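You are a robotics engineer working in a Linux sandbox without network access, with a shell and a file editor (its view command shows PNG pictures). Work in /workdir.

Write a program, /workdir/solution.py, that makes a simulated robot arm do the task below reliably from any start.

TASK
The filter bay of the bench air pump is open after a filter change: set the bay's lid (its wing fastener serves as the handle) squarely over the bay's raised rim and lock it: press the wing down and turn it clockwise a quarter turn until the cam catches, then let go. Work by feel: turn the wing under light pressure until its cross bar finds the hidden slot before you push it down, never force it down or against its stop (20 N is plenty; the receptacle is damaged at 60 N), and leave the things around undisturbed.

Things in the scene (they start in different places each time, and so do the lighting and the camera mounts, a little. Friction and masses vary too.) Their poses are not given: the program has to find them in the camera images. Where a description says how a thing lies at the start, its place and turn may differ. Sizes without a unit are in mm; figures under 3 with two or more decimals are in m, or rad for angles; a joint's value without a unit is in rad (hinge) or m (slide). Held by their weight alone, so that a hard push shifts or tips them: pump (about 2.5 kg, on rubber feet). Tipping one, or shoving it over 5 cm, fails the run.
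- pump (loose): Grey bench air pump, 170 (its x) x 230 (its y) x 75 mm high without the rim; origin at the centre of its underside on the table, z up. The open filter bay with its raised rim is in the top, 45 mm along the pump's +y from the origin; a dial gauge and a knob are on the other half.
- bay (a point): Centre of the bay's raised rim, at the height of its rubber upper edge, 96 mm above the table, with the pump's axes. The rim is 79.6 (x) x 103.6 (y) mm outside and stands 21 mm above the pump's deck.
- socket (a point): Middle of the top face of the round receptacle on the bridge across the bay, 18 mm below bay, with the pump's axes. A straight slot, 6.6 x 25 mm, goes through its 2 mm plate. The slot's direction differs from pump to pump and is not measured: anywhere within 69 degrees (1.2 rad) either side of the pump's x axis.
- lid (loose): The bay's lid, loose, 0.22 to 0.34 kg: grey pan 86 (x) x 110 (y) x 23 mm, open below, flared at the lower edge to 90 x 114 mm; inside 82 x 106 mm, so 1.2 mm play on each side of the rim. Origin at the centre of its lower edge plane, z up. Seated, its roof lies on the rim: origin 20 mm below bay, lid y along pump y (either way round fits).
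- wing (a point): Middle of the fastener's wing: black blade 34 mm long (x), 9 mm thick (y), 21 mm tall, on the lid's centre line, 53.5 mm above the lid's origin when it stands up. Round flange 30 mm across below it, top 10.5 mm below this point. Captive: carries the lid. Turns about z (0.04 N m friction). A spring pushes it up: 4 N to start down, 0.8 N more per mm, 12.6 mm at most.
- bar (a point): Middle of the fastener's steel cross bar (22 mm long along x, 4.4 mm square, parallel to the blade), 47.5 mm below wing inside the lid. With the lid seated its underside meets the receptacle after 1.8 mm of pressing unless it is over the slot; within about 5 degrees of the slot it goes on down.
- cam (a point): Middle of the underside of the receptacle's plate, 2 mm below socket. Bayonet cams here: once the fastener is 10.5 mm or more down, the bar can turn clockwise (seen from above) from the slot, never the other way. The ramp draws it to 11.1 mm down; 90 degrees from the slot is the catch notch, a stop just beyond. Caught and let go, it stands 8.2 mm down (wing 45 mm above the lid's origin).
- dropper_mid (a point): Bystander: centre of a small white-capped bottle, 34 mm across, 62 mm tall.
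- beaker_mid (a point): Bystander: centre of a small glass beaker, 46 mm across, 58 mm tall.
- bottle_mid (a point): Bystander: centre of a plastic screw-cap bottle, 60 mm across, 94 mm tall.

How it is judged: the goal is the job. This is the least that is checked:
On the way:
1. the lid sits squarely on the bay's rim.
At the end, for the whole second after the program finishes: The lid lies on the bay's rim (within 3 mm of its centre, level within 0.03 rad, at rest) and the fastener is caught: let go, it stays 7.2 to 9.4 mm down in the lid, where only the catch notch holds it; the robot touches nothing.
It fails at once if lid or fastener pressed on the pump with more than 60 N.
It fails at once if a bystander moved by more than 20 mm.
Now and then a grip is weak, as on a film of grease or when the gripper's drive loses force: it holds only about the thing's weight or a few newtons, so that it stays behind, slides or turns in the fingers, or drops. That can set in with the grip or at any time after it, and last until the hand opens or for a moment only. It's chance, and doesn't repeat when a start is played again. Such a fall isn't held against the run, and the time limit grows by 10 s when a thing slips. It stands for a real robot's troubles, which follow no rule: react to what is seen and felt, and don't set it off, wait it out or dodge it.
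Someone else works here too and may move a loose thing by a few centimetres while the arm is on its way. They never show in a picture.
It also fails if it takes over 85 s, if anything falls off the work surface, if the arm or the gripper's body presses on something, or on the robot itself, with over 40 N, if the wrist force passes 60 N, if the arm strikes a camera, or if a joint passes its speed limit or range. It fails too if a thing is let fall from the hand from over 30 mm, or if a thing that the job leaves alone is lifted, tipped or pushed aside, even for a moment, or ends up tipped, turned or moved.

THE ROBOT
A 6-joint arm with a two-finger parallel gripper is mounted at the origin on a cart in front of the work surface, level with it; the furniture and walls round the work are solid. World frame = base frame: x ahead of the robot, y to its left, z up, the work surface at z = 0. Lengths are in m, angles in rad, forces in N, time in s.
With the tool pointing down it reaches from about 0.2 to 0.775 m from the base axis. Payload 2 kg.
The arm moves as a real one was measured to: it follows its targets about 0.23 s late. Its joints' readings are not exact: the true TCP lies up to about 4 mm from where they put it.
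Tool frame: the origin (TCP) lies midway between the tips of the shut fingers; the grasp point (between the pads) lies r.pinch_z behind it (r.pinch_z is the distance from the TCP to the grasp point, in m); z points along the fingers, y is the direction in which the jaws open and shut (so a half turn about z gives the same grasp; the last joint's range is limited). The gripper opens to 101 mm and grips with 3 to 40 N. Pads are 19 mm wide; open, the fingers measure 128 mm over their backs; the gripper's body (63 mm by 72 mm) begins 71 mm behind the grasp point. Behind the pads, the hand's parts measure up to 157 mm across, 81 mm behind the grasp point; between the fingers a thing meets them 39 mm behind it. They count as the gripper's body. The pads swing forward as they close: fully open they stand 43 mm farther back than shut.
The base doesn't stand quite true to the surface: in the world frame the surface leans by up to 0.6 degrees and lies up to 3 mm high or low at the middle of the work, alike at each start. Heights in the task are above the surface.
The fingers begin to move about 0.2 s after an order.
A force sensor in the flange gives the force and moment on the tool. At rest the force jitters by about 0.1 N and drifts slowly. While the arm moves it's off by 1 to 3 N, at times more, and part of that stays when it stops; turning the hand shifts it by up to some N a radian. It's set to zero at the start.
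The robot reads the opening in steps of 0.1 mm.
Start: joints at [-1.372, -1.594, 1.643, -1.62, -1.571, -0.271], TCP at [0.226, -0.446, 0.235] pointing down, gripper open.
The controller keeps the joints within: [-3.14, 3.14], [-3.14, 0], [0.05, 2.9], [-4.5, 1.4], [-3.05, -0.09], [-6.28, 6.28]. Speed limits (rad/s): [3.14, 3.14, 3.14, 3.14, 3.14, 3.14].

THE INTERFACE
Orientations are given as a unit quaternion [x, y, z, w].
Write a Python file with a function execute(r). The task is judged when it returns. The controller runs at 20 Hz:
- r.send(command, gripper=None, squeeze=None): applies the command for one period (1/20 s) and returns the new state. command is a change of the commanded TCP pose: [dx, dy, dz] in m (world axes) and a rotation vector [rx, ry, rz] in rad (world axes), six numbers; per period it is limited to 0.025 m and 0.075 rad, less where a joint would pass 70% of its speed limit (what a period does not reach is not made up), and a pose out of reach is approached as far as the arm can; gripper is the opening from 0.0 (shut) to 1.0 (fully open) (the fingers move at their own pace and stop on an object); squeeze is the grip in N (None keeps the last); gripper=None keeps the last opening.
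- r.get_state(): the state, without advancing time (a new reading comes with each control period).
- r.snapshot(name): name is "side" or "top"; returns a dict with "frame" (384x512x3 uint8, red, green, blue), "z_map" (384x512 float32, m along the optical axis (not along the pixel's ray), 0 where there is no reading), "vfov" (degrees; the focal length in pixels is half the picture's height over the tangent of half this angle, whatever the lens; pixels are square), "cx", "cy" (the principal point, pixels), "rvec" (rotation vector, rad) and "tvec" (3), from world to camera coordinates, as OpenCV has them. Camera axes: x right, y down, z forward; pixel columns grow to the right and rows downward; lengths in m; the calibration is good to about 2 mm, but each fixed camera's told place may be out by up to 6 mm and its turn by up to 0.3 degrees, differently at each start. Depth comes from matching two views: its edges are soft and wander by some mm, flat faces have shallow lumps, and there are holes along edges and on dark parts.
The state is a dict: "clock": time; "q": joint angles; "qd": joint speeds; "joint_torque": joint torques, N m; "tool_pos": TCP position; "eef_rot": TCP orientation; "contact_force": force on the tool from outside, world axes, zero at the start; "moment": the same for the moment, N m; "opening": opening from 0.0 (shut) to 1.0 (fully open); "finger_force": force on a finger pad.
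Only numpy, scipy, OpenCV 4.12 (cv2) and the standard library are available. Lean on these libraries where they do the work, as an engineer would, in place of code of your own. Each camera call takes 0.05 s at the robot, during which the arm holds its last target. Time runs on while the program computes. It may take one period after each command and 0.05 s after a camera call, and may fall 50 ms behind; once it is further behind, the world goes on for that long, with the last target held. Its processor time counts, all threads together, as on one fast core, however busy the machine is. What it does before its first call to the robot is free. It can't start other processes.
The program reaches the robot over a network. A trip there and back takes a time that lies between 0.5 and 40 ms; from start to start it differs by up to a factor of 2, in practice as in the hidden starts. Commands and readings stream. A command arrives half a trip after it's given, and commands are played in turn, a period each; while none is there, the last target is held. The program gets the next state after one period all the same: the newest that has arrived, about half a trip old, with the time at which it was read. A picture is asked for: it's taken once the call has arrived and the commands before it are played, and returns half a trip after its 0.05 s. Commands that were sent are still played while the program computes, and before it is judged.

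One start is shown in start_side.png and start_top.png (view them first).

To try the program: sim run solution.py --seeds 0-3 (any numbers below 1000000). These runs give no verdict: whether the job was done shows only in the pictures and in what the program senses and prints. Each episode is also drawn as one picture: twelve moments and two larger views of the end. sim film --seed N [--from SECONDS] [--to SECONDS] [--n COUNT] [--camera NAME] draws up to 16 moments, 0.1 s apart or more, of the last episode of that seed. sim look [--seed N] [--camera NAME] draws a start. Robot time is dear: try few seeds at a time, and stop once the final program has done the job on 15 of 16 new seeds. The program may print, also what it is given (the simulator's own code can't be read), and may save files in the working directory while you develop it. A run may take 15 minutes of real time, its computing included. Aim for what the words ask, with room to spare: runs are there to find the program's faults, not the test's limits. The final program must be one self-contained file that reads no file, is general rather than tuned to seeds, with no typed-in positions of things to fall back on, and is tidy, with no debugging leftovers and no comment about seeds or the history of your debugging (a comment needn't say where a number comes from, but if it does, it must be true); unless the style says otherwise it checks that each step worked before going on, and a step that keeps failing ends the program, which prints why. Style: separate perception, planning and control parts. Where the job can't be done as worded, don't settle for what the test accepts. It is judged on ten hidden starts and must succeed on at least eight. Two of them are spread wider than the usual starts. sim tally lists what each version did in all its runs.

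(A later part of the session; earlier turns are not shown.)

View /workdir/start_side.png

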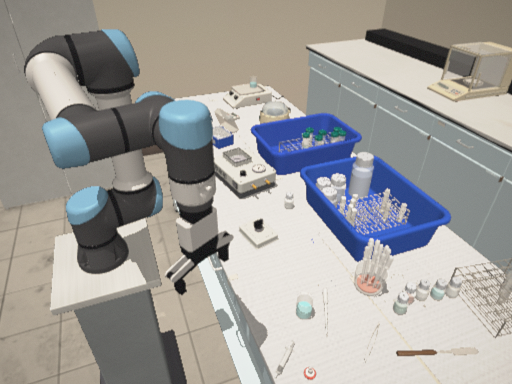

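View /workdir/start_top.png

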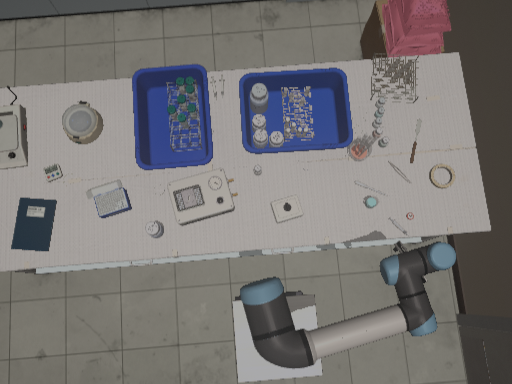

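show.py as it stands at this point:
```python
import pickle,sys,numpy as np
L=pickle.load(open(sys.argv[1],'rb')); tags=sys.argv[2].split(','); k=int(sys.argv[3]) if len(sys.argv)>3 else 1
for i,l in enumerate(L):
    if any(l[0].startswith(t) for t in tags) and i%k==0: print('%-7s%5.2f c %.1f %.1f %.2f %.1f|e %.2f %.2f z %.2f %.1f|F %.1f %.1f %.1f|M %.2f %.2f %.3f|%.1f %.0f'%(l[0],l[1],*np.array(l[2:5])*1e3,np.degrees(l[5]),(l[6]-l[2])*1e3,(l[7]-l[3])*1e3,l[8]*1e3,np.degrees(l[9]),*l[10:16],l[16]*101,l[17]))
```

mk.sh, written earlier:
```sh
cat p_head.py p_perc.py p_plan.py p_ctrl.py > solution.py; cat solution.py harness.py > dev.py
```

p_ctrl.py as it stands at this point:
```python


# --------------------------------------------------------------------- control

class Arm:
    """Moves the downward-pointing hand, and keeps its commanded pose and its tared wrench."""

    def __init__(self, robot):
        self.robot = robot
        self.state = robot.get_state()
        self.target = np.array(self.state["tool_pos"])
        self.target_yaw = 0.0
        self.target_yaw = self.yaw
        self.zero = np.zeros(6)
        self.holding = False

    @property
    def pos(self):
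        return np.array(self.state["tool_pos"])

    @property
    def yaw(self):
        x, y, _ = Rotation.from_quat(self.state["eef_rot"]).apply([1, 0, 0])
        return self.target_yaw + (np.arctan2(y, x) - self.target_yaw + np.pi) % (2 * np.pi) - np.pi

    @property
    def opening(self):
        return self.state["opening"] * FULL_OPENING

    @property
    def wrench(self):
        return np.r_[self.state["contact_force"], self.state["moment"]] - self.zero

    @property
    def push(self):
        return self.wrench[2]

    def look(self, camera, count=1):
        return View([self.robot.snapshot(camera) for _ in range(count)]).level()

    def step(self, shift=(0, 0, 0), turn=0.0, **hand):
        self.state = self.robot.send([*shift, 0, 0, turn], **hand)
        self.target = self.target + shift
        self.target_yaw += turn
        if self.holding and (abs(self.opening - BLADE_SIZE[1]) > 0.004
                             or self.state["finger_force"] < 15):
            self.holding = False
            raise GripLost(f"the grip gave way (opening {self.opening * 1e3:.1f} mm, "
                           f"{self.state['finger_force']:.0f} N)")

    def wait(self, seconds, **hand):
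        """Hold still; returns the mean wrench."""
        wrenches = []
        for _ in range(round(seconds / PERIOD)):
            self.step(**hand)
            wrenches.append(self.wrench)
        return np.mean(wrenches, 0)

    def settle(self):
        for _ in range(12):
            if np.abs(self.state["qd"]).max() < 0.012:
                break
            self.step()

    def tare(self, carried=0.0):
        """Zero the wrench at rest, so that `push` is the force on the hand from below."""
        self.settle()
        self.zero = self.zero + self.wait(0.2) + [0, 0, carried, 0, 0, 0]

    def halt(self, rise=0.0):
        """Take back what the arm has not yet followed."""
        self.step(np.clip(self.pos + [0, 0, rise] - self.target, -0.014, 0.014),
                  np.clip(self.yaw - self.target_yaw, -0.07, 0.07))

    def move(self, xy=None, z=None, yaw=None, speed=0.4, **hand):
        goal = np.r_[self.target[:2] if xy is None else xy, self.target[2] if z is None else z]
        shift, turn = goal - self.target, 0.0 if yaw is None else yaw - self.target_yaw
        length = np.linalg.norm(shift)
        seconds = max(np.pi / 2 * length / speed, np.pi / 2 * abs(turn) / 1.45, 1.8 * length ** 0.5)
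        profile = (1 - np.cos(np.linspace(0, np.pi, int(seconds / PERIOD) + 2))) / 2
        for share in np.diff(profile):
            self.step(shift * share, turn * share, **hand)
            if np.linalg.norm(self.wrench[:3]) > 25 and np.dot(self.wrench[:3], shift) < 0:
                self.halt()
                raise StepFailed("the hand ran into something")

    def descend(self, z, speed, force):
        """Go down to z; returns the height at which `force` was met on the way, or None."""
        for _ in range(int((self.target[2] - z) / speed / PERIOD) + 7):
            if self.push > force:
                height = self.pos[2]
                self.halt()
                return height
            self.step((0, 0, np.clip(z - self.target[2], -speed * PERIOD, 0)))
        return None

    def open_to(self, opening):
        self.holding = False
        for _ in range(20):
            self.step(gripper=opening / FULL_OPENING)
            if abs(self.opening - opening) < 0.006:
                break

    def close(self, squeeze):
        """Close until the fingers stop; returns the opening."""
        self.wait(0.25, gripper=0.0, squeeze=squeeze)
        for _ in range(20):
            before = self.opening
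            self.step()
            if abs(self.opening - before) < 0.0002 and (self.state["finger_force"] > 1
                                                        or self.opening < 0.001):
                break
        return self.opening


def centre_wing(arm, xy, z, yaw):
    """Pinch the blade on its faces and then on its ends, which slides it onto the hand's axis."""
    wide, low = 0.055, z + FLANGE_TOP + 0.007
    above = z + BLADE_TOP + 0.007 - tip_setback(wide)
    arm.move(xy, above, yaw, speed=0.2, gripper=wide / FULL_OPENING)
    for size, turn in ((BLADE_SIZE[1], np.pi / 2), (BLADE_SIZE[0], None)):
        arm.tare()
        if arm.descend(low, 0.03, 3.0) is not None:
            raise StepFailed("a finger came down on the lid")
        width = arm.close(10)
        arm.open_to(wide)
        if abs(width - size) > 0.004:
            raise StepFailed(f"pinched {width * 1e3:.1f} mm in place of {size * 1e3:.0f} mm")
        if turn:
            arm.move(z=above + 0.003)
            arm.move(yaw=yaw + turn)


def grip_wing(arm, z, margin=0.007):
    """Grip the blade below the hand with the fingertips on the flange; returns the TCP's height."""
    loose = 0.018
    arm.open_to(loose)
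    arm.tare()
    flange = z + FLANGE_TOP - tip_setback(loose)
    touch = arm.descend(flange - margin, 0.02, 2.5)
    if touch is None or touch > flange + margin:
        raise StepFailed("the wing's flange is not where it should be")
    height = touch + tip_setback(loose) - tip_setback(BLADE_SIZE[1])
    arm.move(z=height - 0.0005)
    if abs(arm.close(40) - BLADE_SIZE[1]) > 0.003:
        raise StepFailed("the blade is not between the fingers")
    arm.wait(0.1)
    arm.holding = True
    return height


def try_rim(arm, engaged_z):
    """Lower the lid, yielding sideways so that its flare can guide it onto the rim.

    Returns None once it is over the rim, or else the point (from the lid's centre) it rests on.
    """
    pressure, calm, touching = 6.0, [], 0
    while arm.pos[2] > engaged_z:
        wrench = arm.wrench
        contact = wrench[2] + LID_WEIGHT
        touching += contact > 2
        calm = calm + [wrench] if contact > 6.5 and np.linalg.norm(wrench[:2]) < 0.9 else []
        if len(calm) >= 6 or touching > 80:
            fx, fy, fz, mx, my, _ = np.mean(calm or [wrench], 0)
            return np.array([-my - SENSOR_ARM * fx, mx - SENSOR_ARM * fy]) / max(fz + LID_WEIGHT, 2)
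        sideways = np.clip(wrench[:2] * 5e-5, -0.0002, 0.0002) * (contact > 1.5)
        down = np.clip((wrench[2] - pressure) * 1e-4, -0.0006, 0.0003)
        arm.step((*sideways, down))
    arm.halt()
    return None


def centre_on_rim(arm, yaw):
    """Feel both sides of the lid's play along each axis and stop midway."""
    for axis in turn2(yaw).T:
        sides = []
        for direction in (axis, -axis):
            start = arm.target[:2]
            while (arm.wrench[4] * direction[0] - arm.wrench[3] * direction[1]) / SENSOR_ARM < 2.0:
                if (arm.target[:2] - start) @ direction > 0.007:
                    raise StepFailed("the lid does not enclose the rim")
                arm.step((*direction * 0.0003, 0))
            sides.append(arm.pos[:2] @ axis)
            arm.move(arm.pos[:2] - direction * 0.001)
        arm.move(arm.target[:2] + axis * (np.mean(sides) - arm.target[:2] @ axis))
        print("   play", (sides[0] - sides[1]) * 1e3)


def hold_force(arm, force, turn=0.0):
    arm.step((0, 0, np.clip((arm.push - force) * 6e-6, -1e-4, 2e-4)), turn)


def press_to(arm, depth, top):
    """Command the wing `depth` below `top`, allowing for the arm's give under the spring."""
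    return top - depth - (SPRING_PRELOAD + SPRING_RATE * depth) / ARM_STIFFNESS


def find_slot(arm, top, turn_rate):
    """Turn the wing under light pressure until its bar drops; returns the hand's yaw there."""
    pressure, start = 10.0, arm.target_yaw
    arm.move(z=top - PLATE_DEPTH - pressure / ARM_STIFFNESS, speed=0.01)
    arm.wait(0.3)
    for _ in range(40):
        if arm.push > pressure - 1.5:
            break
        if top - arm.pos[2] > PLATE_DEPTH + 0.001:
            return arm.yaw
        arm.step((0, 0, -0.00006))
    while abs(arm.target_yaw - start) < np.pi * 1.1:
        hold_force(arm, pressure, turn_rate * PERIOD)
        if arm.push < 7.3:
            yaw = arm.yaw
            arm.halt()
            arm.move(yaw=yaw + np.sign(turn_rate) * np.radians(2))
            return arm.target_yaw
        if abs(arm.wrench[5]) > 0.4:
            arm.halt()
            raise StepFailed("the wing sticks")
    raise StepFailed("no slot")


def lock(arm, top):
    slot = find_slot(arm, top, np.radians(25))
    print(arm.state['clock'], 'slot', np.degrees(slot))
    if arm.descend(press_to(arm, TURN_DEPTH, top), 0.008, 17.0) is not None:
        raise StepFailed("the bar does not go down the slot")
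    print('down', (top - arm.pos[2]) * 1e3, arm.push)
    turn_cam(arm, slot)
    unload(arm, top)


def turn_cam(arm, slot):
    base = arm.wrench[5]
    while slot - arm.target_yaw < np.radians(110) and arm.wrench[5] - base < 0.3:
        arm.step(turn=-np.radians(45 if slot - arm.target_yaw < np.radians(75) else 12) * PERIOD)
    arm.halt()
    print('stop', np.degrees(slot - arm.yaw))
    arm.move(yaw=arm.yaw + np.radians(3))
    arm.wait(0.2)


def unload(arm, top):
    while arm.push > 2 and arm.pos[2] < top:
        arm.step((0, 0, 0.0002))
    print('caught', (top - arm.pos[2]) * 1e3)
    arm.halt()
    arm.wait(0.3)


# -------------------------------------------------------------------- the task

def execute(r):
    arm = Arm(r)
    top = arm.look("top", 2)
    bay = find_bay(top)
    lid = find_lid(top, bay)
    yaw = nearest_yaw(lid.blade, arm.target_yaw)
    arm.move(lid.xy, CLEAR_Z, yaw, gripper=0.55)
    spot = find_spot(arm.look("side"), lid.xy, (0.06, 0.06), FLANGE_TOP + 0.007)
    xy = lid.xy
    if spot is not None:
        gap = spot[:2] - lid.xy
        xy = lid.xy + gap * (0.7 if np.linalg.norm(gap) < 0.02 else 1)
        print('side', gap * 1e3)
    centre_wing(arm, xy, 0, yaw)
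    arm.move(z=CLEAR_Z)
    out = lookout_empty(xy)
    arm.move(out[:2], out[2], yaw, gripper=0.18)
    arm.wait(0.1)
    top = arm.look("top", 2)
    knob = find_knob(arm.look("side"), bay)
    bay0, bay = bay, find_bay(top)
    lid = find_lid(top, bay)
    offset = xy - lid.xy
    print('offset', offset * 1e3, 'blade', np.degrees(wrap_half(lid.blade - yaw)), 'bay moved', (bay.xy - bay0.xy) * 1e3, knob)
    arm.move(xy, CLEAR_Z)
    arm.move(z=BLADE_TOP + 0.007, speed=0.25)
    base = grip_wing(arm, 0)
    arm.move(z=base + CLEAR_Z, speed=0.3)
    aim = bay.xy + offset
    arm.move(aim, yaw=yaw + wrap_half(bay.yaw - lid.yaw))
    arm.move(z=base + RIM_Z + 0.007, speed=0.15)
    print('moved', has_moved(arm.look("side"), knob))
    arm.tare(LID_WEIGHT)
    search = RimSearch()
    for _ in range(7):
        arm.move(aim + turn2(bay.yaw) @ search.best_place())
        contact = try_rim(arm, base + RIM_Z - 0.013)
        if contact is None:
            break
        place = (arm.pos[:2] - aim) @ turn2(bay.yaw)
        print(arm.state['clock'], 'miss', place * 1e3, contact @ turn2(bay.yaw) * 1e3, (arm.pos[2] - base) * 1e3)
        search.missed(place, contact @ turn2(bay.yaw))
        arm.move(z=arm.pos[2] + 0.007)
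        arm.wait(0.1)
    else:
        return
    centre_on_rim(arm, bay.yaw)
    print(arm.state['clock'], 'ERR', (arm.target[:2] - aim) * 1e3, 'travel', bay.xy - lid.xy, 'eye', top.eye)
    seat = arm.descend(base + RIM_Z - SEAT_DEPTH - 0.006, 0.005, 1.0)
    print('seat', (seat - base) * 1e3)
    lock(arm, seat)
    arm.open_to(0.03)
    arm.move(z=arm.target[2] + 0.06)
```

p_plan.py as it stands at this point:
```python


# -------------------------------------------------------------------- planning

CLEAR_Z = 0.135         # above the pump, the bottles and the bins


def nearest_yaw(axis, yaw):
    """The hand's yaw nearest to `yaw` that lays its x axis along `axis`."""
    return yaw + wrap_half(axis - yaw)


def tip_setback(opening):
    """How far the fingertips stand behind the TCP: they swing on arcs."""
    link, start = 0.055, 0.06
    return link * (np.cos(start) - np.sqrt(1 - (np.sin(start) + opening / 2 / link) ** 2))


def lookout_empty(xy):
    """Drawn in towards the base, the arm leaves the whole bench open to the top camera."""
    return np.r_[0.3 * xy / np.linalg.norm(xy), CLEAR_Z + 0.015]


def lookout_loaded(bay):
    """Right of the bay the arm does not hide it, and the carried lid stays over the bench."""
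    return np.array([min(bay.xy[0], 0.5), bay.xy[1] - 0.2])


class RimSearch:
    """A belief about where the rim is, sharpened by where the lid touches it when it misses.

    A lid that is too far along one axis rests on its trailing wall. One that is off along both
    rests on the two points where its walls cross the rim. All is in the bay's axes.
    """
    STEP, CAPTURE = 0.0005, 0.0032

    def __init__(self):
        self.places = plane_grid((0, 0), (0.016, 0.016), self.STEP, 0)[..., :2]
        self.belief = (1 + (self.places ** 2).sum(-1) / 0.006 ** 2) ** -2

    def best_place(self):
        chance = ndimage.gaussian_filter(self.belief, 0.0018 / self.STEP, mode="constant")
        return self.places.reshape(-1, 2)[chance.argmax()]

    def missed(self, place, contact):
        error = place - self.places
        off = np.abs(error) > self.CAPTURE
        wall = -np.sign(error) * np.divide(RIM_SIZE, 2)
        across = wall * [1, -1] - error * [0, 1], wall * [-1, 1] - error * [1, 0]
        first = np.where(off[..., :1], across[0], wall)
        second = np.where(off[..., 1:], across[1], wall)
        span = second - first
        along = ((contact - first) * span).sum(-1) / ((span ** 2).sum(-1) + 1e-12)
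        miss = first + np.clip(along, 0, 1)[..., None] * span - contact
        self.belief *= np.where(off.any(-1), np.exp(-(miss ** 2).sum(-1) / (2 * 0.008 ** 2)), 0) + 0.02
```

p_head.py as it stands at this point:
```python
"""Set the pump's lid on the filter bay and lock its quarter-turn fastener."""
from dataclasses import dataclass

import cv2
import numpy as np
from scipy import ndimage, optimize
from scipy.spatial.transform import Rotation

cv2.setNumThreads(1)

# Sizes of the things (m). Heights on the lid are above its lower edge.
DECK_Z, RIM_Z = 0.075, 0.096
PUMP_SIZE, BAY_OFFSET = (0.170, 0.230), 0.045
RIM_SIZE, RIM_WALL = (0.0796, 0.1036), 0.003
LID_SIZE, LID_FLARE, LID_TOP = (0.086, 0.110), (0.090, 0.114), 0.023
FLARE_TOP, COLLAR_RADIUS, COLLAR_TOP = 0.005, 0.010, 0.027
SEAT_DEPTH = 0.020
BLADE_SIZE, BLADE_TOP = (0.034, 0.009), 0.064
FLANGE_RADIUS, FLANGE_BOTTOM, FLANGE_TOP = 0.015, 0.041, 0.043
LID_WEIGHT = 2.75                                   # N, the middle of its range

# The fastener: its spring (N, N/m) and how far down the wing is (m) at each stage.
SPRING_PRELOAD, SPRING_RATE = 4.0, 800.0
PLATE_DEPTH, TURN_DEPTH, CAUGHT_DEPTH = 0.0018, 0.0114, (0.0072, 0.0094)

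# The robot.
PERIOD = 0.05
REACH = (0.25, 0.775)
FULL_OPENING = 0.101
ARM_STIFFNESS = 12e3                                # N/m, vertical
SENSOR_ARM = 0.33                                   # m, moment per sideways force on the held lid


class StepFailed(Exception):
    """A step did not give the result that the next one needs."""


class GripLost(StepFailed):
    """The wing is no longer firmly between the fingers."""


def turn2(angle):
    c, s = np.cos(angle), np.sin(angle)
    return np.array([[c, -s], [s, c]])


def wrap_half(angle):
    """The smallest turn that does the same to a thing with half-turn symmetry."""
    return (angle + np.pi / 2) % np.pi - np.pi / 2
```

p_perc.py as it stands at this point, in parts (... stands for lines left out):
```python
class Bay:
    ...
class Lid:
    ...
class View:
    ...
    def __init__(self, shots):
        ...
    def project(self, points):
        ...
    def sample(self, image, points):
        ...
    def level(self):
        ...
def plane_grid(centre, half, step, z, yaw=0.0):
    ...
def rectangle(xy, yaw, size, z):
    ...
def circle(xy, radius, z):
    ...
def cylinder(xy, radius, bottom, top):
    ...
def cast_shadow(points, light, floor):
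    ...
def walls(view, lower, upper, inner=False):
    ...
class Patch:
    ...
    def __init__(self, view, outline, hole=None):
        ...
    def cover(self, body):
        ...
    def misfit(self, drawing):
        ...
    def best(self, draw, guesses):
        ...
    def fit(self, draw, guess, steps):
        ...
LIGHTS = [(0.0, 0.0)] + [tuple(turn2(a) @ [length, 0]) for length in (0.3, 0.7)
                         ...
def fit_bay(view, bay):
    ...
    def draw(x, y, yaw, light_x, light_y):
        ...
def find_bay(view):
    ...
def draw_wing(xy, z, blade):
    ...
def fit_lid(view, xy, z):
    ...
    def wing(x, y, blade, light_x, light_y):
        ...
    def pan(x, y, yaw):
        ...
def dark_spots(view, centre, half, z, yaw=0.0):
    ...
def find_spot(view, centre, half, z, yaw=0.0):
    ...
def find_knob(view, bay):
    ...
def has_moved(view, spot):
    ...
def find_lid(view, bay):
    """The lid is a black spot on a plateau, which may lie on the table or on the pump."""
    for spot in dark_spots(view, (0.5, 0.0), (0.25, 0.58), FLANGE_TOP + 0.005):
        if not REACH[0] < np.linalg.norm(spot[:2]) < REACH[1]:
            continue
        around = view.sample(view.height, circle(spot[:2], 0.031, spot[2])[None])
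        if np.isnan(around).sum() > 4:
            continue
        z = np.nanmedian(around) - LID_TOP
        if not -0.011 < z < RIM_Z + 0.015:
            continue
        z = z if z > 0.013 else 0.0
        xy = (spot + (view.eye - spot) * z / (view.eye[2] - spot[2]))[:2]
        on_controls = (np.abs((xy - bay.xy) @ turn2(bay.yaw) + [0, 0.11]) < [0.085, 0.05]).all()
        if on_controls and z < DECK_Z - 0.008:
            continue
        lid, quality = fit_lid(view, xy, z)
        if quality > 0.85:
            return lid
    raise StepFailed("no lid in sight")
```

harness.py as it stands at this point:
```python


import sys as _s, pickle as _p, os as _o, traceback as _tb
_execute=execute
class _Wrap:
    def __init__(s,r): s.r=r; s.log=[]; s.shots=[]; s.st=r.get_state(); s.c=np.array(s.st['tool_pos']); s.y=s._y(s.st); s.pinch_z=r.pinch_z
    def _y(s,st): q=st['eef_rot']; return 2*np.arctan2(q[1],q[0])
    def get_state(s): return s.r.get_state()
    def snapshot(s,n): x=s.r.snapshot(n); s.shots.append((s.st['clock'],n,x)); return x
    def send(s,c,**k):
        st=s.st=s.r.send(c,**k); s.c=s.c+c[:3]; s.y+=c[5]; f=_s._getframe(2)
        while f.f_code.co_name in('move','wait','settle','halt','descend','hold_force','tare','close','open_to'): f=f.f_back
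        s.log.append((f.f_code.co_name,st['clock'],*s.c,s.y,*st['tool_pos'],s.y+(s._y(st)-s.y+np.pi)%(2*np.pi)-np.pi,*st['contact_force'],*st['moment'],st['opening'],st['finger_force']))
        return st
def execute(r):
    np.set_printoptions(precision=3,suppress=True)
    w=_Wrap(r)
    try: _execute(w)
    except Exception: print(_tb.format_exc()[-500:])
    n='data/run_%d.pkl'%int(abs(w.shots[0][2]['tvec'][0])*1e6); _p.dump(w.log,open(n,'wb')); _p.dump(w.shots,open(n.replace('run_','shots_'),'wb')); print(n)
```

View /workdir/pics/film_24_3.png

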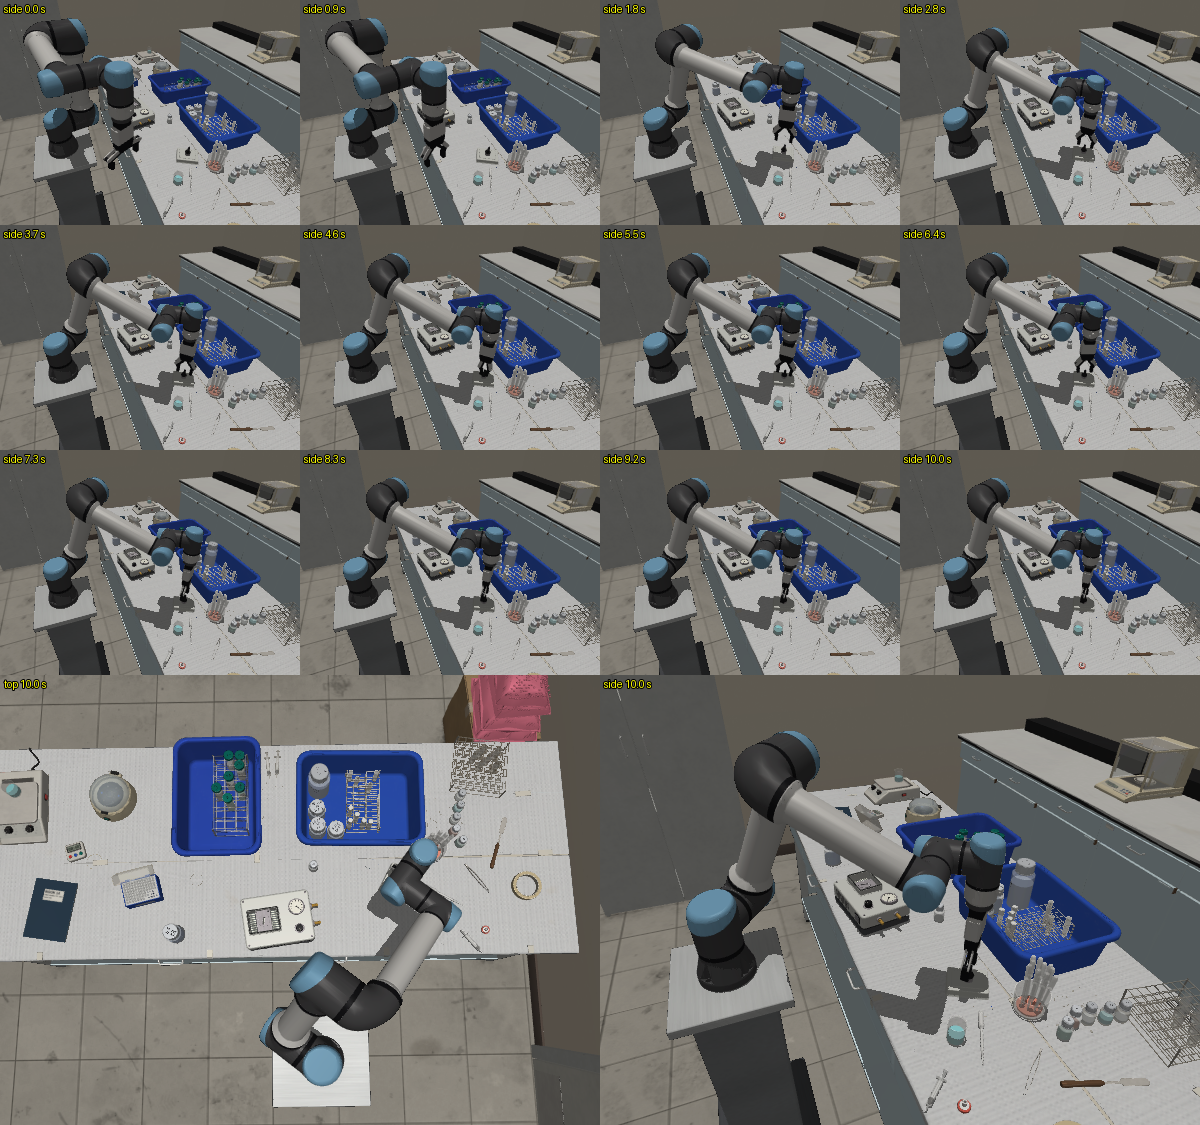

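```bash
cd /workdir; python3 show.py data/run_63322.pkl find_slot,lock 2 | tail -42 | head -32
python3 - <<'E'
s=open('p_ctrl.py').read()
s=s[:s.index("def centre_wing")]
a=s.index("        if self.holding and"); b=s.index("    def wait(")
s=s[:a]+'''        if self.check_grip:
            self.check_grip(self)

'''+s[b:]
s=s.replace("        self.holding = False\n\n    @property\n    def pos","        self.check_grip = None\n\n    @property\n    def pos")
s=s.replace("        self.holding = False\n","        self.check_grip = None\n")
s=s.replace('''    @property
    def opening(self):''','''    @property
    def wrist(self):
        return self.state["q"][5]

    @property
    def opening(self):''')
s+='''def still_held(arm):
    if arm.opening < BLADE_SIZE[1] / 2:
        raise StepFailed("the wing slipped out of the fingers")


def firmly_held(arm):
    if abs(arm.opening - BLADE_SIZE[1]) > 0.003 or arm.state["finger_force"] < SQUEEZE / 3:
        raise StepFailed("the grip on the wing gave way")


def pinch(arm, z, size, openings):
    """Straddle the blade with the TCP at z and close lightly, which slides it to the middle."""
    for opening in openings:
        arm.move(z=BLADE_TOP + 0.008 - tip_setback(opening), speed=0.2)
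        arm.open_to(opening)
        arm.tare()
        if arm.descend(z, 0.03, 3.0) is None:
            width = arm.close(10)
            arm.open_to(STRADDLE)
            if abs(width - size) > 0.004:
                raise StepFailed(f"pinched {width * 1e3:.1f} mm in place of {size * 1e3:.0f} mm")
            return
        arm.move(z=arm.pos[2] + 0.008)
    raise StepFailed("a finger came down on the lid")


def centre_wing(arm):
    """Pinch the blade on its faces and then on its ends, so that it stands on the hand's axis."""
    pinch(arm, FLANGE_TOP + 0.007, BLADE_SIZE[1], [STRADDLE])
    arm.move(z=BLADE_TOP + 0.01 - tip_setback(STRADDLE))
    arm.move(yaw=arm.target_yaw + np.pi / 2)
    pinch(arm, FLANGE_TOP - 0.001, BLADE_SIZE[0], [STRADDLE, 0.072])


def grip_wing(arm, lowest, highest, speed):
    """Grip the blade with the fingertips on the flange; returns the TCP's height there."""
    loose = 0.018
    advance = tip_setback(loose) - tip_setback(BLADE_SIZE[1])
    arm.open_to(loose)
    arm.tare()
    touch = arm.descend(lowest - advance, speed, 2.0)
    if touch is None or touch + advance > highest:
        raise StepFailed("the wing's flange is not where it should be")
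    arm.move(z=touch + advance - 0.0005)
    if abs(arm.close(SQUEEZE) - BLADE_SIZE[1]) > 0.003:
        raise StepFailed("the blade is not between the fingers")
    return touch + advance


def try_rim(arm, engaged_z):
    """Lower the lid, yielding sideways so that its flare can guide it onto the rim.

    Returns None once it is over the rim, or else the point (from the lid's centre) it rests on.
    """
    pressure, calm, touching = 6.0, [], 0
    while arm.pos[2] > engaged_z:
        wrench = arm.wrench
        load = wrench[2] + LID_WEIGHT
        touching += load > 2
        calm = calm + [wrench] if load > 6.5 and np.linalg.norm(wrench[:2]) < 1.0 else []
        if len(calm) >= 12 or touching > 80:
            fx, fy, fz, mx, my, _ = np.mean(calm[-5:] or [wrench], 0)
            return np.array([-my - SENSOR_ARM * fx, mx - SENSOR_ARM * fy]) / max(fz + LID_WEIGHT, 2)
        sideways = np.clip(wrench[:2] * 5e-5, -0.0002, 0.0002) * (load > 1.5)
        arm.step((*sideways, np.clip((wrench[2] - pressure) * 1e-4, -0.0006, 0.0003)))
    arm.halt()
    return None


def centre_on_rim(arm, yaw):
    """With the lid hanging round the rim, feel its play along each axis and stop midway."""
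    for axis in turn2(yaw).T:
        across, sides = turn2(np.pi / 2) @ axis, []
        for direction in (axis, -axis):
            start = arm.target[:2]
            while arm.side_force @ direction > -2.0:
                if (arm.target[:2] - start) @ direction > 0.007:
                    raise StepFailed("the lid does not enclose the rim")
                yielding = across * (arm.side_force @ across) * 3e-5
                arm.step((*(direction * 0.0003 + yielding), 0))
            sides.append(arm.pos[:2] @ axis)
            arm.move(arm.pos[:2] - direction * 0.001)
        arm.move(arm.target[:2] + axis * (np.mean(sides) - arm.target[:2] @ axis))


def enter_slot(arm, top):
    """Follow the spring down to the turning depth; False if the plate is in the way."""
    goal = top - TURN_DEPTH - spring_force(TURN_DEPTH) / ARM_STIFFNESS
    settled = 0
    while settled < 6:
        depth = top - arm.pos[2]
        if arm.push > spring_force(depth) + 5:
            arm.halt()
            return depth > TURN_DEPTH - 0.0005
        speed = 0.003 if depth < PLATE_DEPTH + 0.001 else 0.012
        arm.step((0, 0, max(goal - arm.target[2], -speed * PERIOD)),
                 np.clip(arm.wrench[5] * 0.04, -0.005, 0.005))
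        settled += arm.target[2] < goal + 1e-5
    return True


def find_slot(arm, top, rate):
    """Turn the wing under light pressure until its bar sinks, and take it down the slot."""
    pressure, start = 10.0, arm.target_yaw
    direction = 1 if arm.wrist > -1.5 else -1
    while True:
        arm.move(z=top - PLATE_DEPTH - pressure / ARM_STIFFNESS, speed=0.01)
        arm.wait(0.35)
        level = None
        while True:
            if level is None and arm.push > pressure - 1.2:
                level = arm.pos[2]
            if top - arm.pos[2] > PLATE_DEPTH + 0.001 or level and (
                    arm.push < pressure - 3 or arm.pos[2] < level - 0.0004):
                break
            if abs(arm.target_yaw - start) > np.radians(200):
                raise StepFailed("the bar found no slot")
            if abs(arm.wrench[5]) > 0.35:
                raise StepFailed("the wing sticks")
            arm.step((0, 0, np.clip((arm.push - pressure) * (6e-6 if level else 2e-5), -1e-4, 2e-4)),
                     direction * rate * PERIOD if level else 0.0)
        if level:
            arm.move(yaw=arm.yaw + direction * np.radians(4))
        if enter_slot(arm, top):
            return
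        arm.move(yaw=arm.target_yaw + direction * np.radians(3))
        if abs(arm.target_yaw - start) > np.radians(200):
            raise StepFailed("the bar does not go down the slot")


def turn_to_stop(arm, free_turn):
    """Turn clockwise, slowly after `free_turn`, until the stop is felt; then ease off it."""
    start = arm.target_yaw
    while arm.wrench[5] < 0.25:
        turned = start - arm.target_yaw
        if turned > np.radians(125):
            raise StepFailed("the wing met no stop")
        arm.step(turn=-np.radians(45 if turned < free_turn else 15) * PERIOD)
    arm.move(yaw=arm.yaw + np.radians(6))
    arm.wait(0.2)


def let_rise(arm, top):
    """Raise the hand until the wing no longer follows it; returns how far down the wing stays."""
    while arm.push > 2.0 and arm.pos[2] < top:
        arm.step((0, 0, 0.0002))
    depth = top - arm.pos[2]
    arm.halt()
    return depth


# -------------------------------------------------------------------- the task

class Job:
    """Takes the lid to the bay and locks it, looking again whenever a step has gone wrong."""

    def __init__(self, arm):
        self.arm = arm
        self.bay = self.lid = self.knob = None      # as the cameras see them
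        self.offset = np.zeros(2)                   # from the top camera's frame to the robot's
        self.parking = None                         # a place on the table that has room for the lid
        self.base = None                            # the TCP's height with the held lid on the table

    def say(self, text):
        print(f"{self.arm.state['clock']:5.1f} s  {text}")

    def survey(self):
        view = self.arm.look("top", 2)
        self.bay = find_bay(view)
        self.lid = find_lid(view, self.bay)

    def draw_back(self, yaw=None):
        self.arm.move(z=max(self.arm.target[2], CLEAR_Z))
        self.arm.move(*lookout_empty(self.arm.target[:2]), yaw)
        self.arm.wait(0.1)

    def hover(self, z):
        """Bring the open hand over the wing, jaws across the blade."""
        arm, xy = self.arm, self.lid.xy + self.offset
        arm.move(xy, z, hand_yaw(self.lid.blade, arm.target_yaw, arm.wrist),
                 gripper=STRADDLE / FULL_OPENING)

    def park(self):
        """Move a lid that has come to lie on the pump, perhaps aslant, back to the table."""
        arm, z = self.arm, self.lid.z
        if self.parking is None:
            raise StepFailed("the lid is not on the table")
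        self.hover(z + CLEAR_Z)
        arm.move(z=z + BLADE_TOP + 0.008, speed=0.2)
        arm.tare()
        if arm.descend(z + FLANGE_TOP + 0.001, 0.03, 3.0) is not None:
            arm.move(z=arm.target[2] + 0.008)
        if not 0.004 < arm.close(SQUEEZE) < 0.02:
            raise StepFailed("the blade is not between the fingers")
        arm.check_grip = still_held
        arm.move(z=FLANGE_TOP + CLEAR_Z + 0.015, speed=0.2)
        arm.move(self.parking)
        arm.move(z=FLANGE_TOP + 0.04, speed=0.2)
        self.let_go()
        self.draw_back()
        self.survey()

    def take_lid(self):
        """Centre the wing in the hand, see from it how the top camera is out, and grip it."""
        arm = self.arm
        if self.lid.z > 0:
            self.park()
        if self.lid.z > 0:
            raise StepFailed("the lid does not lie flat on the table")
        self.hover(CLEAR_Z)
        spot = find_spot(arm.look("side"), arm.target[:2], (0.06, 0.06), WING_Z)
        if spot is not None:
            arm.move(merge_sightings(arm.target[:2], spot[:2], self.parking is not None),
                     BLADE_TOP + 0.008 - tip_setback(STRADDLE), speed=0.2)
        xy, yaw = arm.target[:2], arm.target_yaw
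        centre_wing(arm)

        arm.move(z=CLEAR_Z)
        spot = find_spot(arm.look("side"), xy, (0.025, 0.025), WING_Z)
        self.draw_back(yaw)
        self.survey()
        self.knob = find_knob(arm.look("side"), self.bay)
        arm.move(xy, CLEAR_Z, gripper=0.2)
        if np.linalg.norm(xy - self.lid.xy) > 0.028 or has_moved(arm.look("side"), spot):
            raise StepFailed("the lid has been moved")
        self.offset = xy - self.lid.xy
        self.parking = xy if self.parking is None else self.parking

        arm.move(z=BLADE_TOP + 0.005, speed=0.25)
        self.base = grip_wing(arm, FLANGE_TOP - 0.009, FLANGE_TOP + 0.009, 0.02)
        self.lid.yaw -= yaw                         # from here on, relative to the hand
        arm.check_grip = still_held
        arm.move(z=self.base + CLEAR_Z, speed=0.3)
        self.say("lid taken")

    def carry_to_bay(self):
        arm = self.arm
        arm.move(self.bay.xy + self.offset,
                 yaw=hand_yaw(self.bay.yaw - self.lid.yaw, arm.target_yaw, arm.wrist))

    def find_bay_again(self):
        self.say("looking for the bay again")
        self.arm.move(z=self.base + CLEAR_Z)
        self.arm.move(lookout_loaded(self.bay))
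        self.arm.wait(0.15)
        self.bay = find_bay(self.arm.look("top", 2))
        self.carry_to_bay()

    def feel_for_rim(self):
        """Try places near the one seen until the lid goes over the rim; False if none does."""
        arm, axes, aim = self.arm, turn2(self.bay.yaw), self.bay.xy + self.offset
        search, rim_z = RimSearch(), self.base + RIM_Z
        arm.tare(LID_WEIGHT)
        arm.descend(rim_z + 0.006, 0.05, 0.0, settle=False)
        for _ in range(5):
            contact = try_rim(arm, rim_z - 0.013)
            if contact is None:
                return True
            place = (arm.pos[:2] - aim) @ axes
            self.say(f"the lid rests on the rim at {np.round(contact @ axes * 1e3)} mm")
            search.missed(place, contact @ axes)
            rim_z = max(rim_z, arm.pos[2])
            arm.move(z=arm.pos[2] + 0.007)
            arm.wait(0.1)
            arm.move(aim + axes @ search.best_place())
            arm.wait(0.15)
            if np.linalg.norm(arm.side_force) > 4:  # it hangs low in the fingers, round the rim
                arm.halt()
                return True
        return False

    def lower_centred(self):
        centre_on_rim(self.arm, self.bay.yaw)
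        if self.arm.descend(self.base + RIM_Z - SEAT_DEPTH - 0.007, 0.006, 0.5) is None:
            raise StepFailed("the lid found no seat")

    def seat_lid(self):
        self.carry_to_bay()
        if has_moved(self.arm.look("side"), self.knob):
            self.find_bay_again()
        if not self.feel_for_rim():
            self.find_bay_again()
            if not self.feel_for_rim():
                raise StepFailed("the lid does not go over the rim")
        self.lower_centred()
        self.say("lid seated")

    def lock(self):
        """Each try starts with a fresh grip, whose height tells how far down the wing is."""
        arm, top, seat = self.arm, None, self.base + RIM_Z - SEAT_DEPTH
        for attempt in range(4):
            try:
                height = grip_wing(arm, seat - 0.018, seat + 0.007, 0.006)
                top = top or height
                arm.check_grip = firmly_held
                if top - height < 0.004:
                    if attempt:
                        arm.move(z=top + 0.006)
                        self.lower_centred()
                    find_slot(arm, top, np.radians(15 if attempt else 25))
                    self.say("bar down the slot")
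                    turn_to_stop(arm, np.radians(75))
                elif enter_slot(arm, top):
                    turn_to_stop(arm, 0.0)
                arm.check_grip = None
                depth = let_rise(arm, top)
                if CAUGHT_DEPTH[0] < depth < CAUGHT_DEPTH[1]:
                    self.say(f"locked: the wing stays {depth * 1e3:.1f} mm down")
                    return True
                raise StepFailed(f"not caught: the wing stays {depth * 1e3:.1f} mm down")
            except StepFailed as trouble:
                self.say(trouble)
                arm.check_grip = None
                arm.halt()
                let_rise(arm, top or seat)
        return False

    def let_go(self):
        """Set down what is still in the hand, open it and lift it clear."""
        arm = self.arm
        if arm.check_grip and arm.opening > BLADE_SIZE[1] / 2:
            arm.check_grip = None
            arm.descend(FLANGE_TOP - 0.008, 0.025, 1.5)
        arm.open_to(0.035)
        arm.move(z=arm.target[2] + 0.04, speed=0.2)

    def run(self):
        for attempt in range(5):
            try:
                if attempt:
                    self.let_go()
                    self.draw_back()
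                self.survey()
                self.take_lid()
                self.seat_lid()
                break
            except StepFailed as trouble:
                self.say(trouble)
        else:
            self.say("giving up: the lid could not be seated")
            self.let_go()
            return
        if not self.lock():
            self.say("giving up: the fastener could not be locked")
        self.arm.check_grip = None
        self.let_go()
        self.arm.settle()


def execute(r):
    Job(Arm(r)).run()
'''
s=s.replace('''    def look(self''','''    @property
    def side_force(self):
        """The level force on the held lid, from the moment, which is the quieter reading."""
        return np.array([-self.wrench[4], self.wrench[3]]) / SENSOR_ARM

    def look(self''')
s=s.replace('''    def descend(self, z, speed, force):''','''    def descend(self, z, speed, force, settle=True):''').replace("/ speed / PERIOD) + 7):","/ speed / PERIOD) + (7 if settle else 1)):")
open('p_ctrl.py','w').write(s)
s=open('p_plan.py').read()
a=s.index("def nearest_yaw"); b=s.index("def tip_setback")
s=s[:a]+'''def hand_yaw(axis, yaw, wrist):
    """The hand's yaw that lays its x axis along `axis` and leaves the last joint room to turn."""
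    turn = wrap_half(axis - yaw)
    if abs(wrist - turn) > 2.8:
        turn += np.sign(wrist - turn) * np.pi
    return yaw + turn


def merge_sightings(top, side, calibrated):
    """Where to reach for the wing. If the cameras differ much, it has moved since the top's look."""
    gap = side - top
    if np.linalg.norm(gap) > 0.02:
        return side
    return top + gap * (0.2 if calibrated else 0.7)


def spring_force(depth):
    return SPRING_PRELOAD + SPRING_RATE * max(depth, 0.0)


'''+s[b:]
s=s.replace("CLEAR_Z = 0.135         # above the pump, the bottles and the bins\n","CLEAR_Z = 0.135         # above the pump, the bottles and the bins\nSTRADDLE = 0.055        # the opening with which the fingers go down round the wing\nSQUEEZE = 40.0\n")
s=s.replace("return np.r_[0.3 * xy / np.linalg.norm(xy), CLEAR_Z + 0.015]","return 0.3 * xy / np.linalg.norm(xy), CLEAR_Z + 0.015")
open('p_plan.py','w').write(s)
s=open('p_head.py').read()
a=s.index("class GripLost"); b=s.index("def turn2")
s=s[:a]+s[b:]
s=s.replace("BLADE_SIZE, BLADE_TOP = (0.034, 0.009), 0.064","BLADE_SIZE, BLADE_TOP = (0.034, 0.009), 0.064\nWING_Z = 0.05                                       # the middle of the black blade and flange")
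open('p_head.py','w').write(s)
s=open('p_perc.py').read().replace("(0.25, 0.58), FLANGE_TOP + 0.005)","(0.25, 0.58), WING_Z)").replace("quality > 0.85","quality > 0.8")
open('p_perc.py','w').write(s)
s=open('harness.py').read()
s=s.replace("def execute(r):","""_lc=Job.lower_centred
def _lc2(s):
    _lc(s); print('ERR',(s.arm.target[:2]-s.bay.xy-s.offset)*1e3,'bay',s.bay.xy,'lid',s.lid.xy,'off',s.offset*1e3,'base %.1f seat %.1f'%(s.base*1e3,(s.arm.pos[2]-s.base)*1e3))
Job.lower_centred=_lc2
def execute(r):""")
open('harness.py','w').write(s)
E
sh mk.sh; sim run dev.py --seeds 3-10 | grep -v drawn
```

```text
find_slot27.51 c 496.6 184.8 116.37 -3.2|e -0.01 0.01 z 117.90 -3.2|F -0.7 2.5 4.8|M -0.11 0.75 0.034|7.4 38
find_slot27.61 c 496.6 184.8 116.37 -3.2|e -0.01 0.01 z 117.33 -3.2|F -0.8 2.9 5.1|M -0.10 0.78 0.051|7.4 38
find_slot27.71 c 496.6 184.8 116.37 -3.2|e 0.03 0.01 z 117.02 -3.2|F -1.8 2.7 7.6|M -0.14 1.08 0.039|7.4 38
find_slot27.81 c 496.6 184.8 116.37 -3.2|e 0.05 0.02 z 116.97 -3.2|F -2.8 2.8 9.3|M -0.18 1.32 0.061|7.4 38
find_slot27.91 c 496.6 184.8 116.37 -0.7|e 0.06 0.03 z 116.96 -3.2|F -3.1 2.6 9.8|M -0.21 1.42 0.040|7.4 39
find_slot28.01 c 496.6 184.8 116.38 1.8|e 0.07 0.03 z 116.95 -2.5|F -2.7 2.4 10.4|M -0.20 1.44 0.014|7.4 39
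find_slot28.11 c 496.6 184.8 116.39 4.3|e 0.07 0.02 z 116.94 -1.0|F -2.6 2.9 10.5|M -0.22 1.46 0.013|7.4 39
find_slot28.21 c 496.6 184.8 116.40 6.8|e 0.07 0.01 z 116.94 1.0|F -2.9 3.2 10.2|M -0.23 1.45 0.023|7.4 39
find_slot28.31 c 496.6 184.8 116.40 9.3|e 0.07 0.01 z 116.95 3.3|F -3.1 2.8 10.0|M -0.24 1.44 0.019|7.4 39
find_slot28.41 c 496.6 184.8 116.41 11.8|e 0.07 0.01 z 116.95 5.7|F -3.0 2.4 9.5|M -0.25 1.42 0.013|7.4 39
find_slot28.51 c 496.6 184.8 116.41 14.3|e 0.08 -0.00 z 116.95 8.1|F -2.1 3.0 10.8|M -0.26 1.41 0.021|7.4 39
find_slot28.61 c 496.6 184.8 116.42 16.8|e 0.07 -0.01 z 116.95 10.6|F -2.9 2.6 10.0|M -0.28 1.40 0.029|7.4 39
find_slot28.71 c 496.6 184.8 116.42 19.3|e 0.08 -0.01 z 116.95 13.1|F -3.5 3.0 9.5|M -0.27 1.37 0.028|7.4 39
find_slot28.81 c 496.6 184.8 116.43 21.8|e 0.08 -0.02 z 116.95 15.6|F -2.4 3.5 9.7|M -0.30 1.34 0.022|7.4 39
find_slot28.91 c 496.6 184.8 116.43 24.3|e 0.08 -0.03 z 116.95 18.1|F -3.2 3.2 9.6|M -0.30 1.33 0.031|7.4 39
find_slot29.01 c 496.6 184.8 116.43 26.8|e 0.08 -0.03 z 116.95 20.6|F -2.5 4.2 9.8|M -0.31 1.29 0.042|7.4 39
find_slot29.11 c 496.6 184.8 116.43 29.3|e 0.08 -0.04 z 116.94 23.1|F -2.7 3.8 8.5|M -0.32 1.28 0.038|7.4 39
find_slot29.21 c 496.6 184.8 116.42 31.8|e 0.08 -0.04 z 116.95 25.6|F -3.6 4.2 8.5|M -0.32 1.25 0.035|7.4 39
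find_slot29.31 c 496.6 184.8 116.41 34.3|e 0.09 -0.05 z 116.94 28.1|F -3.9 3.4 9.3|M -0.35 1.24 0.051|7.4 39
find_slot29.41 c 496.6 184.8 116.40 36.8|e 0.09 -0.05 z 116.93 30.6|F -3.1 4.8 8.9|M -0.35 1.21 0.032|7.4 39
find_slot29.51 c 496.6 184.8 116.40 39.3|e 0.09 -0.05 z 116.91 33.1|F -3.3 4.4 8.4|M -0.35 1.17 0.048|7.4 39
find_slot29.61 c 496.6 184.8 116.38 41.8|e 0.09 -0.06 z 116.90 35.6|F -2.5 4.0 8.6|M -0.36 1.15 0.040|7.4 38
find_slot29.71 c 496.6 184.8 116.37 44.3|e 0.10 -0.07 z 116.88 38.1|F -2.4 4.3 8.5|M -0.35 1.09 0.039|7.4 38
find_slot29.81 c 496.6 184.8 116.35 46.8|e 0.09 -0.06 z 116.85 40.6|F -3.6 4.4 7.5|M -0.36 1.06 0.037|7.4 38
find_slot29.91 c 496.6 184.8 116.33 49.3|e 0.09 -0.07 z 116.80 43.1|F -2.8 4.1 7.1|M -0.35 0.96 0.034|7.4 38
find_slot30.01 c 496.7 184.7 116.78 46.5|e -0.01 -0.00 z 116.74 45.6|F -2.2 5.0 6.9|M -0.34 0.83 0.034|7.4 38
lock   30.11 c 496.7 184.7 116.38 46.4|e -0.00 -0.02 z 116.76 47.3|F -3.2 4.6 6.3|M -0.32 0.79 0.059|7.4 38
lock   30.21 c 496.7 184.7 115.58 46.4|e 0.01 -0.05 z 116.83 47.1|F -3.1 5.0 5.6|M -0.31 0.83 0.124|7.4 38
lock   30.31 c 496.7 184.7 114.78 46.4|e 0.03 -0.07 z 116.60 46.8|F -3.4 4.7 6.6|M -0.33 0.94 0.133|7.4 38
lock   30.41 c 496.7 184.7 113.98 46.4|e 0.04 -0.08 z 116.08 46.6|F -2.8 5.0 6.4|M -0.36 0.91 0.146|7.4 38
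lock   30.51 c 496.7 184.7 113.18 46.4|e 0.05 -0.07 z 115.43 46.5|F -2.8 4.6 7.0|M -0.37 0.98 0.159|7.4 38
lock   30.61 c 496.7 184.7 112.38 46.4|e 0.07 -0.07 z 114.72 46.4|F -3.4 5.0 8.2|M -0.40 1.06 0.158|7.4 38
seed 3: ran (40.9 s, 0.39 s of it while the program computed)
  peaks (forces smoothed over 0.04 s; joint_speed as a share of its limit): {'wrist_N': 14.3, 'joint_speed': 0.58}; upsets: ['lid was moved 25 mm at 1.3 s']
  printed:
     19.8 s  lid taken
    ERR [0.643 3.056] bay [0.449 0.174] lid [ 0.581 -0.288] off [3.761 4.836] base 40.7 seat 78.0
     29.2 s  lid seated
     33.0 s  bar down the slot
     38.2 s  locked: the wing stays 7.6 mm down
    data/run_60955.pkl
seed 4: ran (43.78 s, 0.39 s of it while the program computed)
  peaks (forces smoothed over 0.04 s; joint_speed as a share of its limit): {'wrist_N': 13.45, 'joint_speed': 0.43}
  printed:
     19.9 s  lid taken
     24.4 s  the lid rests on the rim at [26. 12.] mm
    ERR [ 2.184 -3.881] bay [ 0.589 -0.071] lid [0.52  0.263] off [9.856 1.982] base 41.8 seat 76.5
     30.5 s  lid seated
     36.0 s  bar down the slot
     41.1 s  locked: the wing stays 7.7 mm down
    data/run_63800.pkl
seed 5: ran (43.68 s, 0.38 s of it while the program computed)
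  peaks (forces smoothed over 0.04 s; joint_speed as a share of its limit): {'wrist_N': 14.21, 'joint_speed': 0.43}
  printed:
     18.3 s  lid taken
     23.1 s  the lid rests on the rim at [14. 29.] mm
     25.4 s  the lid rests on the rim at [ 44. -12.] mm
    ERR [-0.999  4.302] bay [0.555 0.23 ] lid [ 0.56  -0.207] off [ 7.102 -2.061] base 40.7 seat 78.2
     31.6 s  lid seated
     35.4 s  bar down the slot
     41.1 s  locked: the wing stays 7.7 mm down
    data/run_63230.pkl
seed 6: ran (44.96 s, 0.31 s of it while the program computed)
  peaks (forces smoothed over 0.04 s; joint_speed as a share of its limit): {'wrist_N': 14.37, 'joint_speed': 0.6}
  printed:
     19.9 s  lid taken
    ERR [ 0.222 -3.42 ] bay [ 0.544 -0.037] lid [0.541 0.26 ] off [4.15  4.709] base 41.9 seat 76.5
     28.7 s  lid seated
     37.4 s  bar down the slot
     42.3 s  locked: the wing stays 7.7 mm down
    data/run_33540.pkl
seed 7: ran (47.33 s, 0.29 s of it while the program computed)
  peaks (forces smoothed over 0.04 s; joint_speed as a share of its limit): {'wrist_N': 14.07, 'joint_speed': 0.58}
  printed:
     18.6 s  lid taken
     23.2 s  the lid rests on the rim at [ 3. 46.] mm
    ERR [1.484 5.513] bay [0.476 0.196] lid [ 0.57  -0.185] off [-0.431 -5.019] base 40.9 seat 77.9
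     29.9 s  lid seated
     39.5 s  bar down the slot
     44.6 s  locked: the wing stays 7.6 mm down
    data/run_41906.pkl
seed 8: ran (59.28 s, 0.72 s of it while the program computed)
  peaks (forces smoothed over 0.04 s; joint_speed as a share of its limit): {'wrist_N': 20.41, 'joint_speed': 0.53}; upsets: ['lid was moved 16 mm at 2.7 s']
  printed:
     11.6 s  a finger came down on the lid
     19.4 s  pinched 0.0 mm in place of 9 mm
     31.5 s  a finger came down on the lid
     44.3 s  a finger came down on the lid
     57.1 s  a finger came down on the lid
     57.1 s  giving up: the lid could not be seated
    data/run_89062.pkl
seed 9: ran (40.16 s, 0.37 s of it while the program computed)
  peaks (forces smoothed over 0.04 s; joint_speed as a share of its limit): {'wrist_N': 14.18, 'joint_speed': 0.59}; upsets: ['lid was moved 22 mm at 2.1 s']
  printed:
     18.7 s  lid taken
    ERR [-0.377  3.405] bay [0.501 0.342] lid [ 0.577 -0.09 ] off [-3.263 -1.823] base 40.8 seat 78.3
     28.0 s  lid seated
     31.8 s  bar down the slot
     37.5 s  locked: the wing stays 7.7 mm down
    data/run_39087.pkl
seed 10: ran (40.79 s, 0.4 s of it while the program computed)
  peaks (forces smoothed over 0.04 s; joint_speed as a share of its limit): {'wrist_N': 14.06, 'joint_speed': 0.58}
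  printed:
     19.2 s  lid taken
    ERR [ 0.558 -2.689] bay [ 0.584 -0.115] lid [0.533 0.16 ] off [ 2.781 -4.32 ] base 41.7 seat 76.7
     28.3 s  lid seated
     32.9 s  bar down the slot
     38.2 s  locked: the wing stays 7.7 mm down
    data/run_53418.pkl
8 run
```

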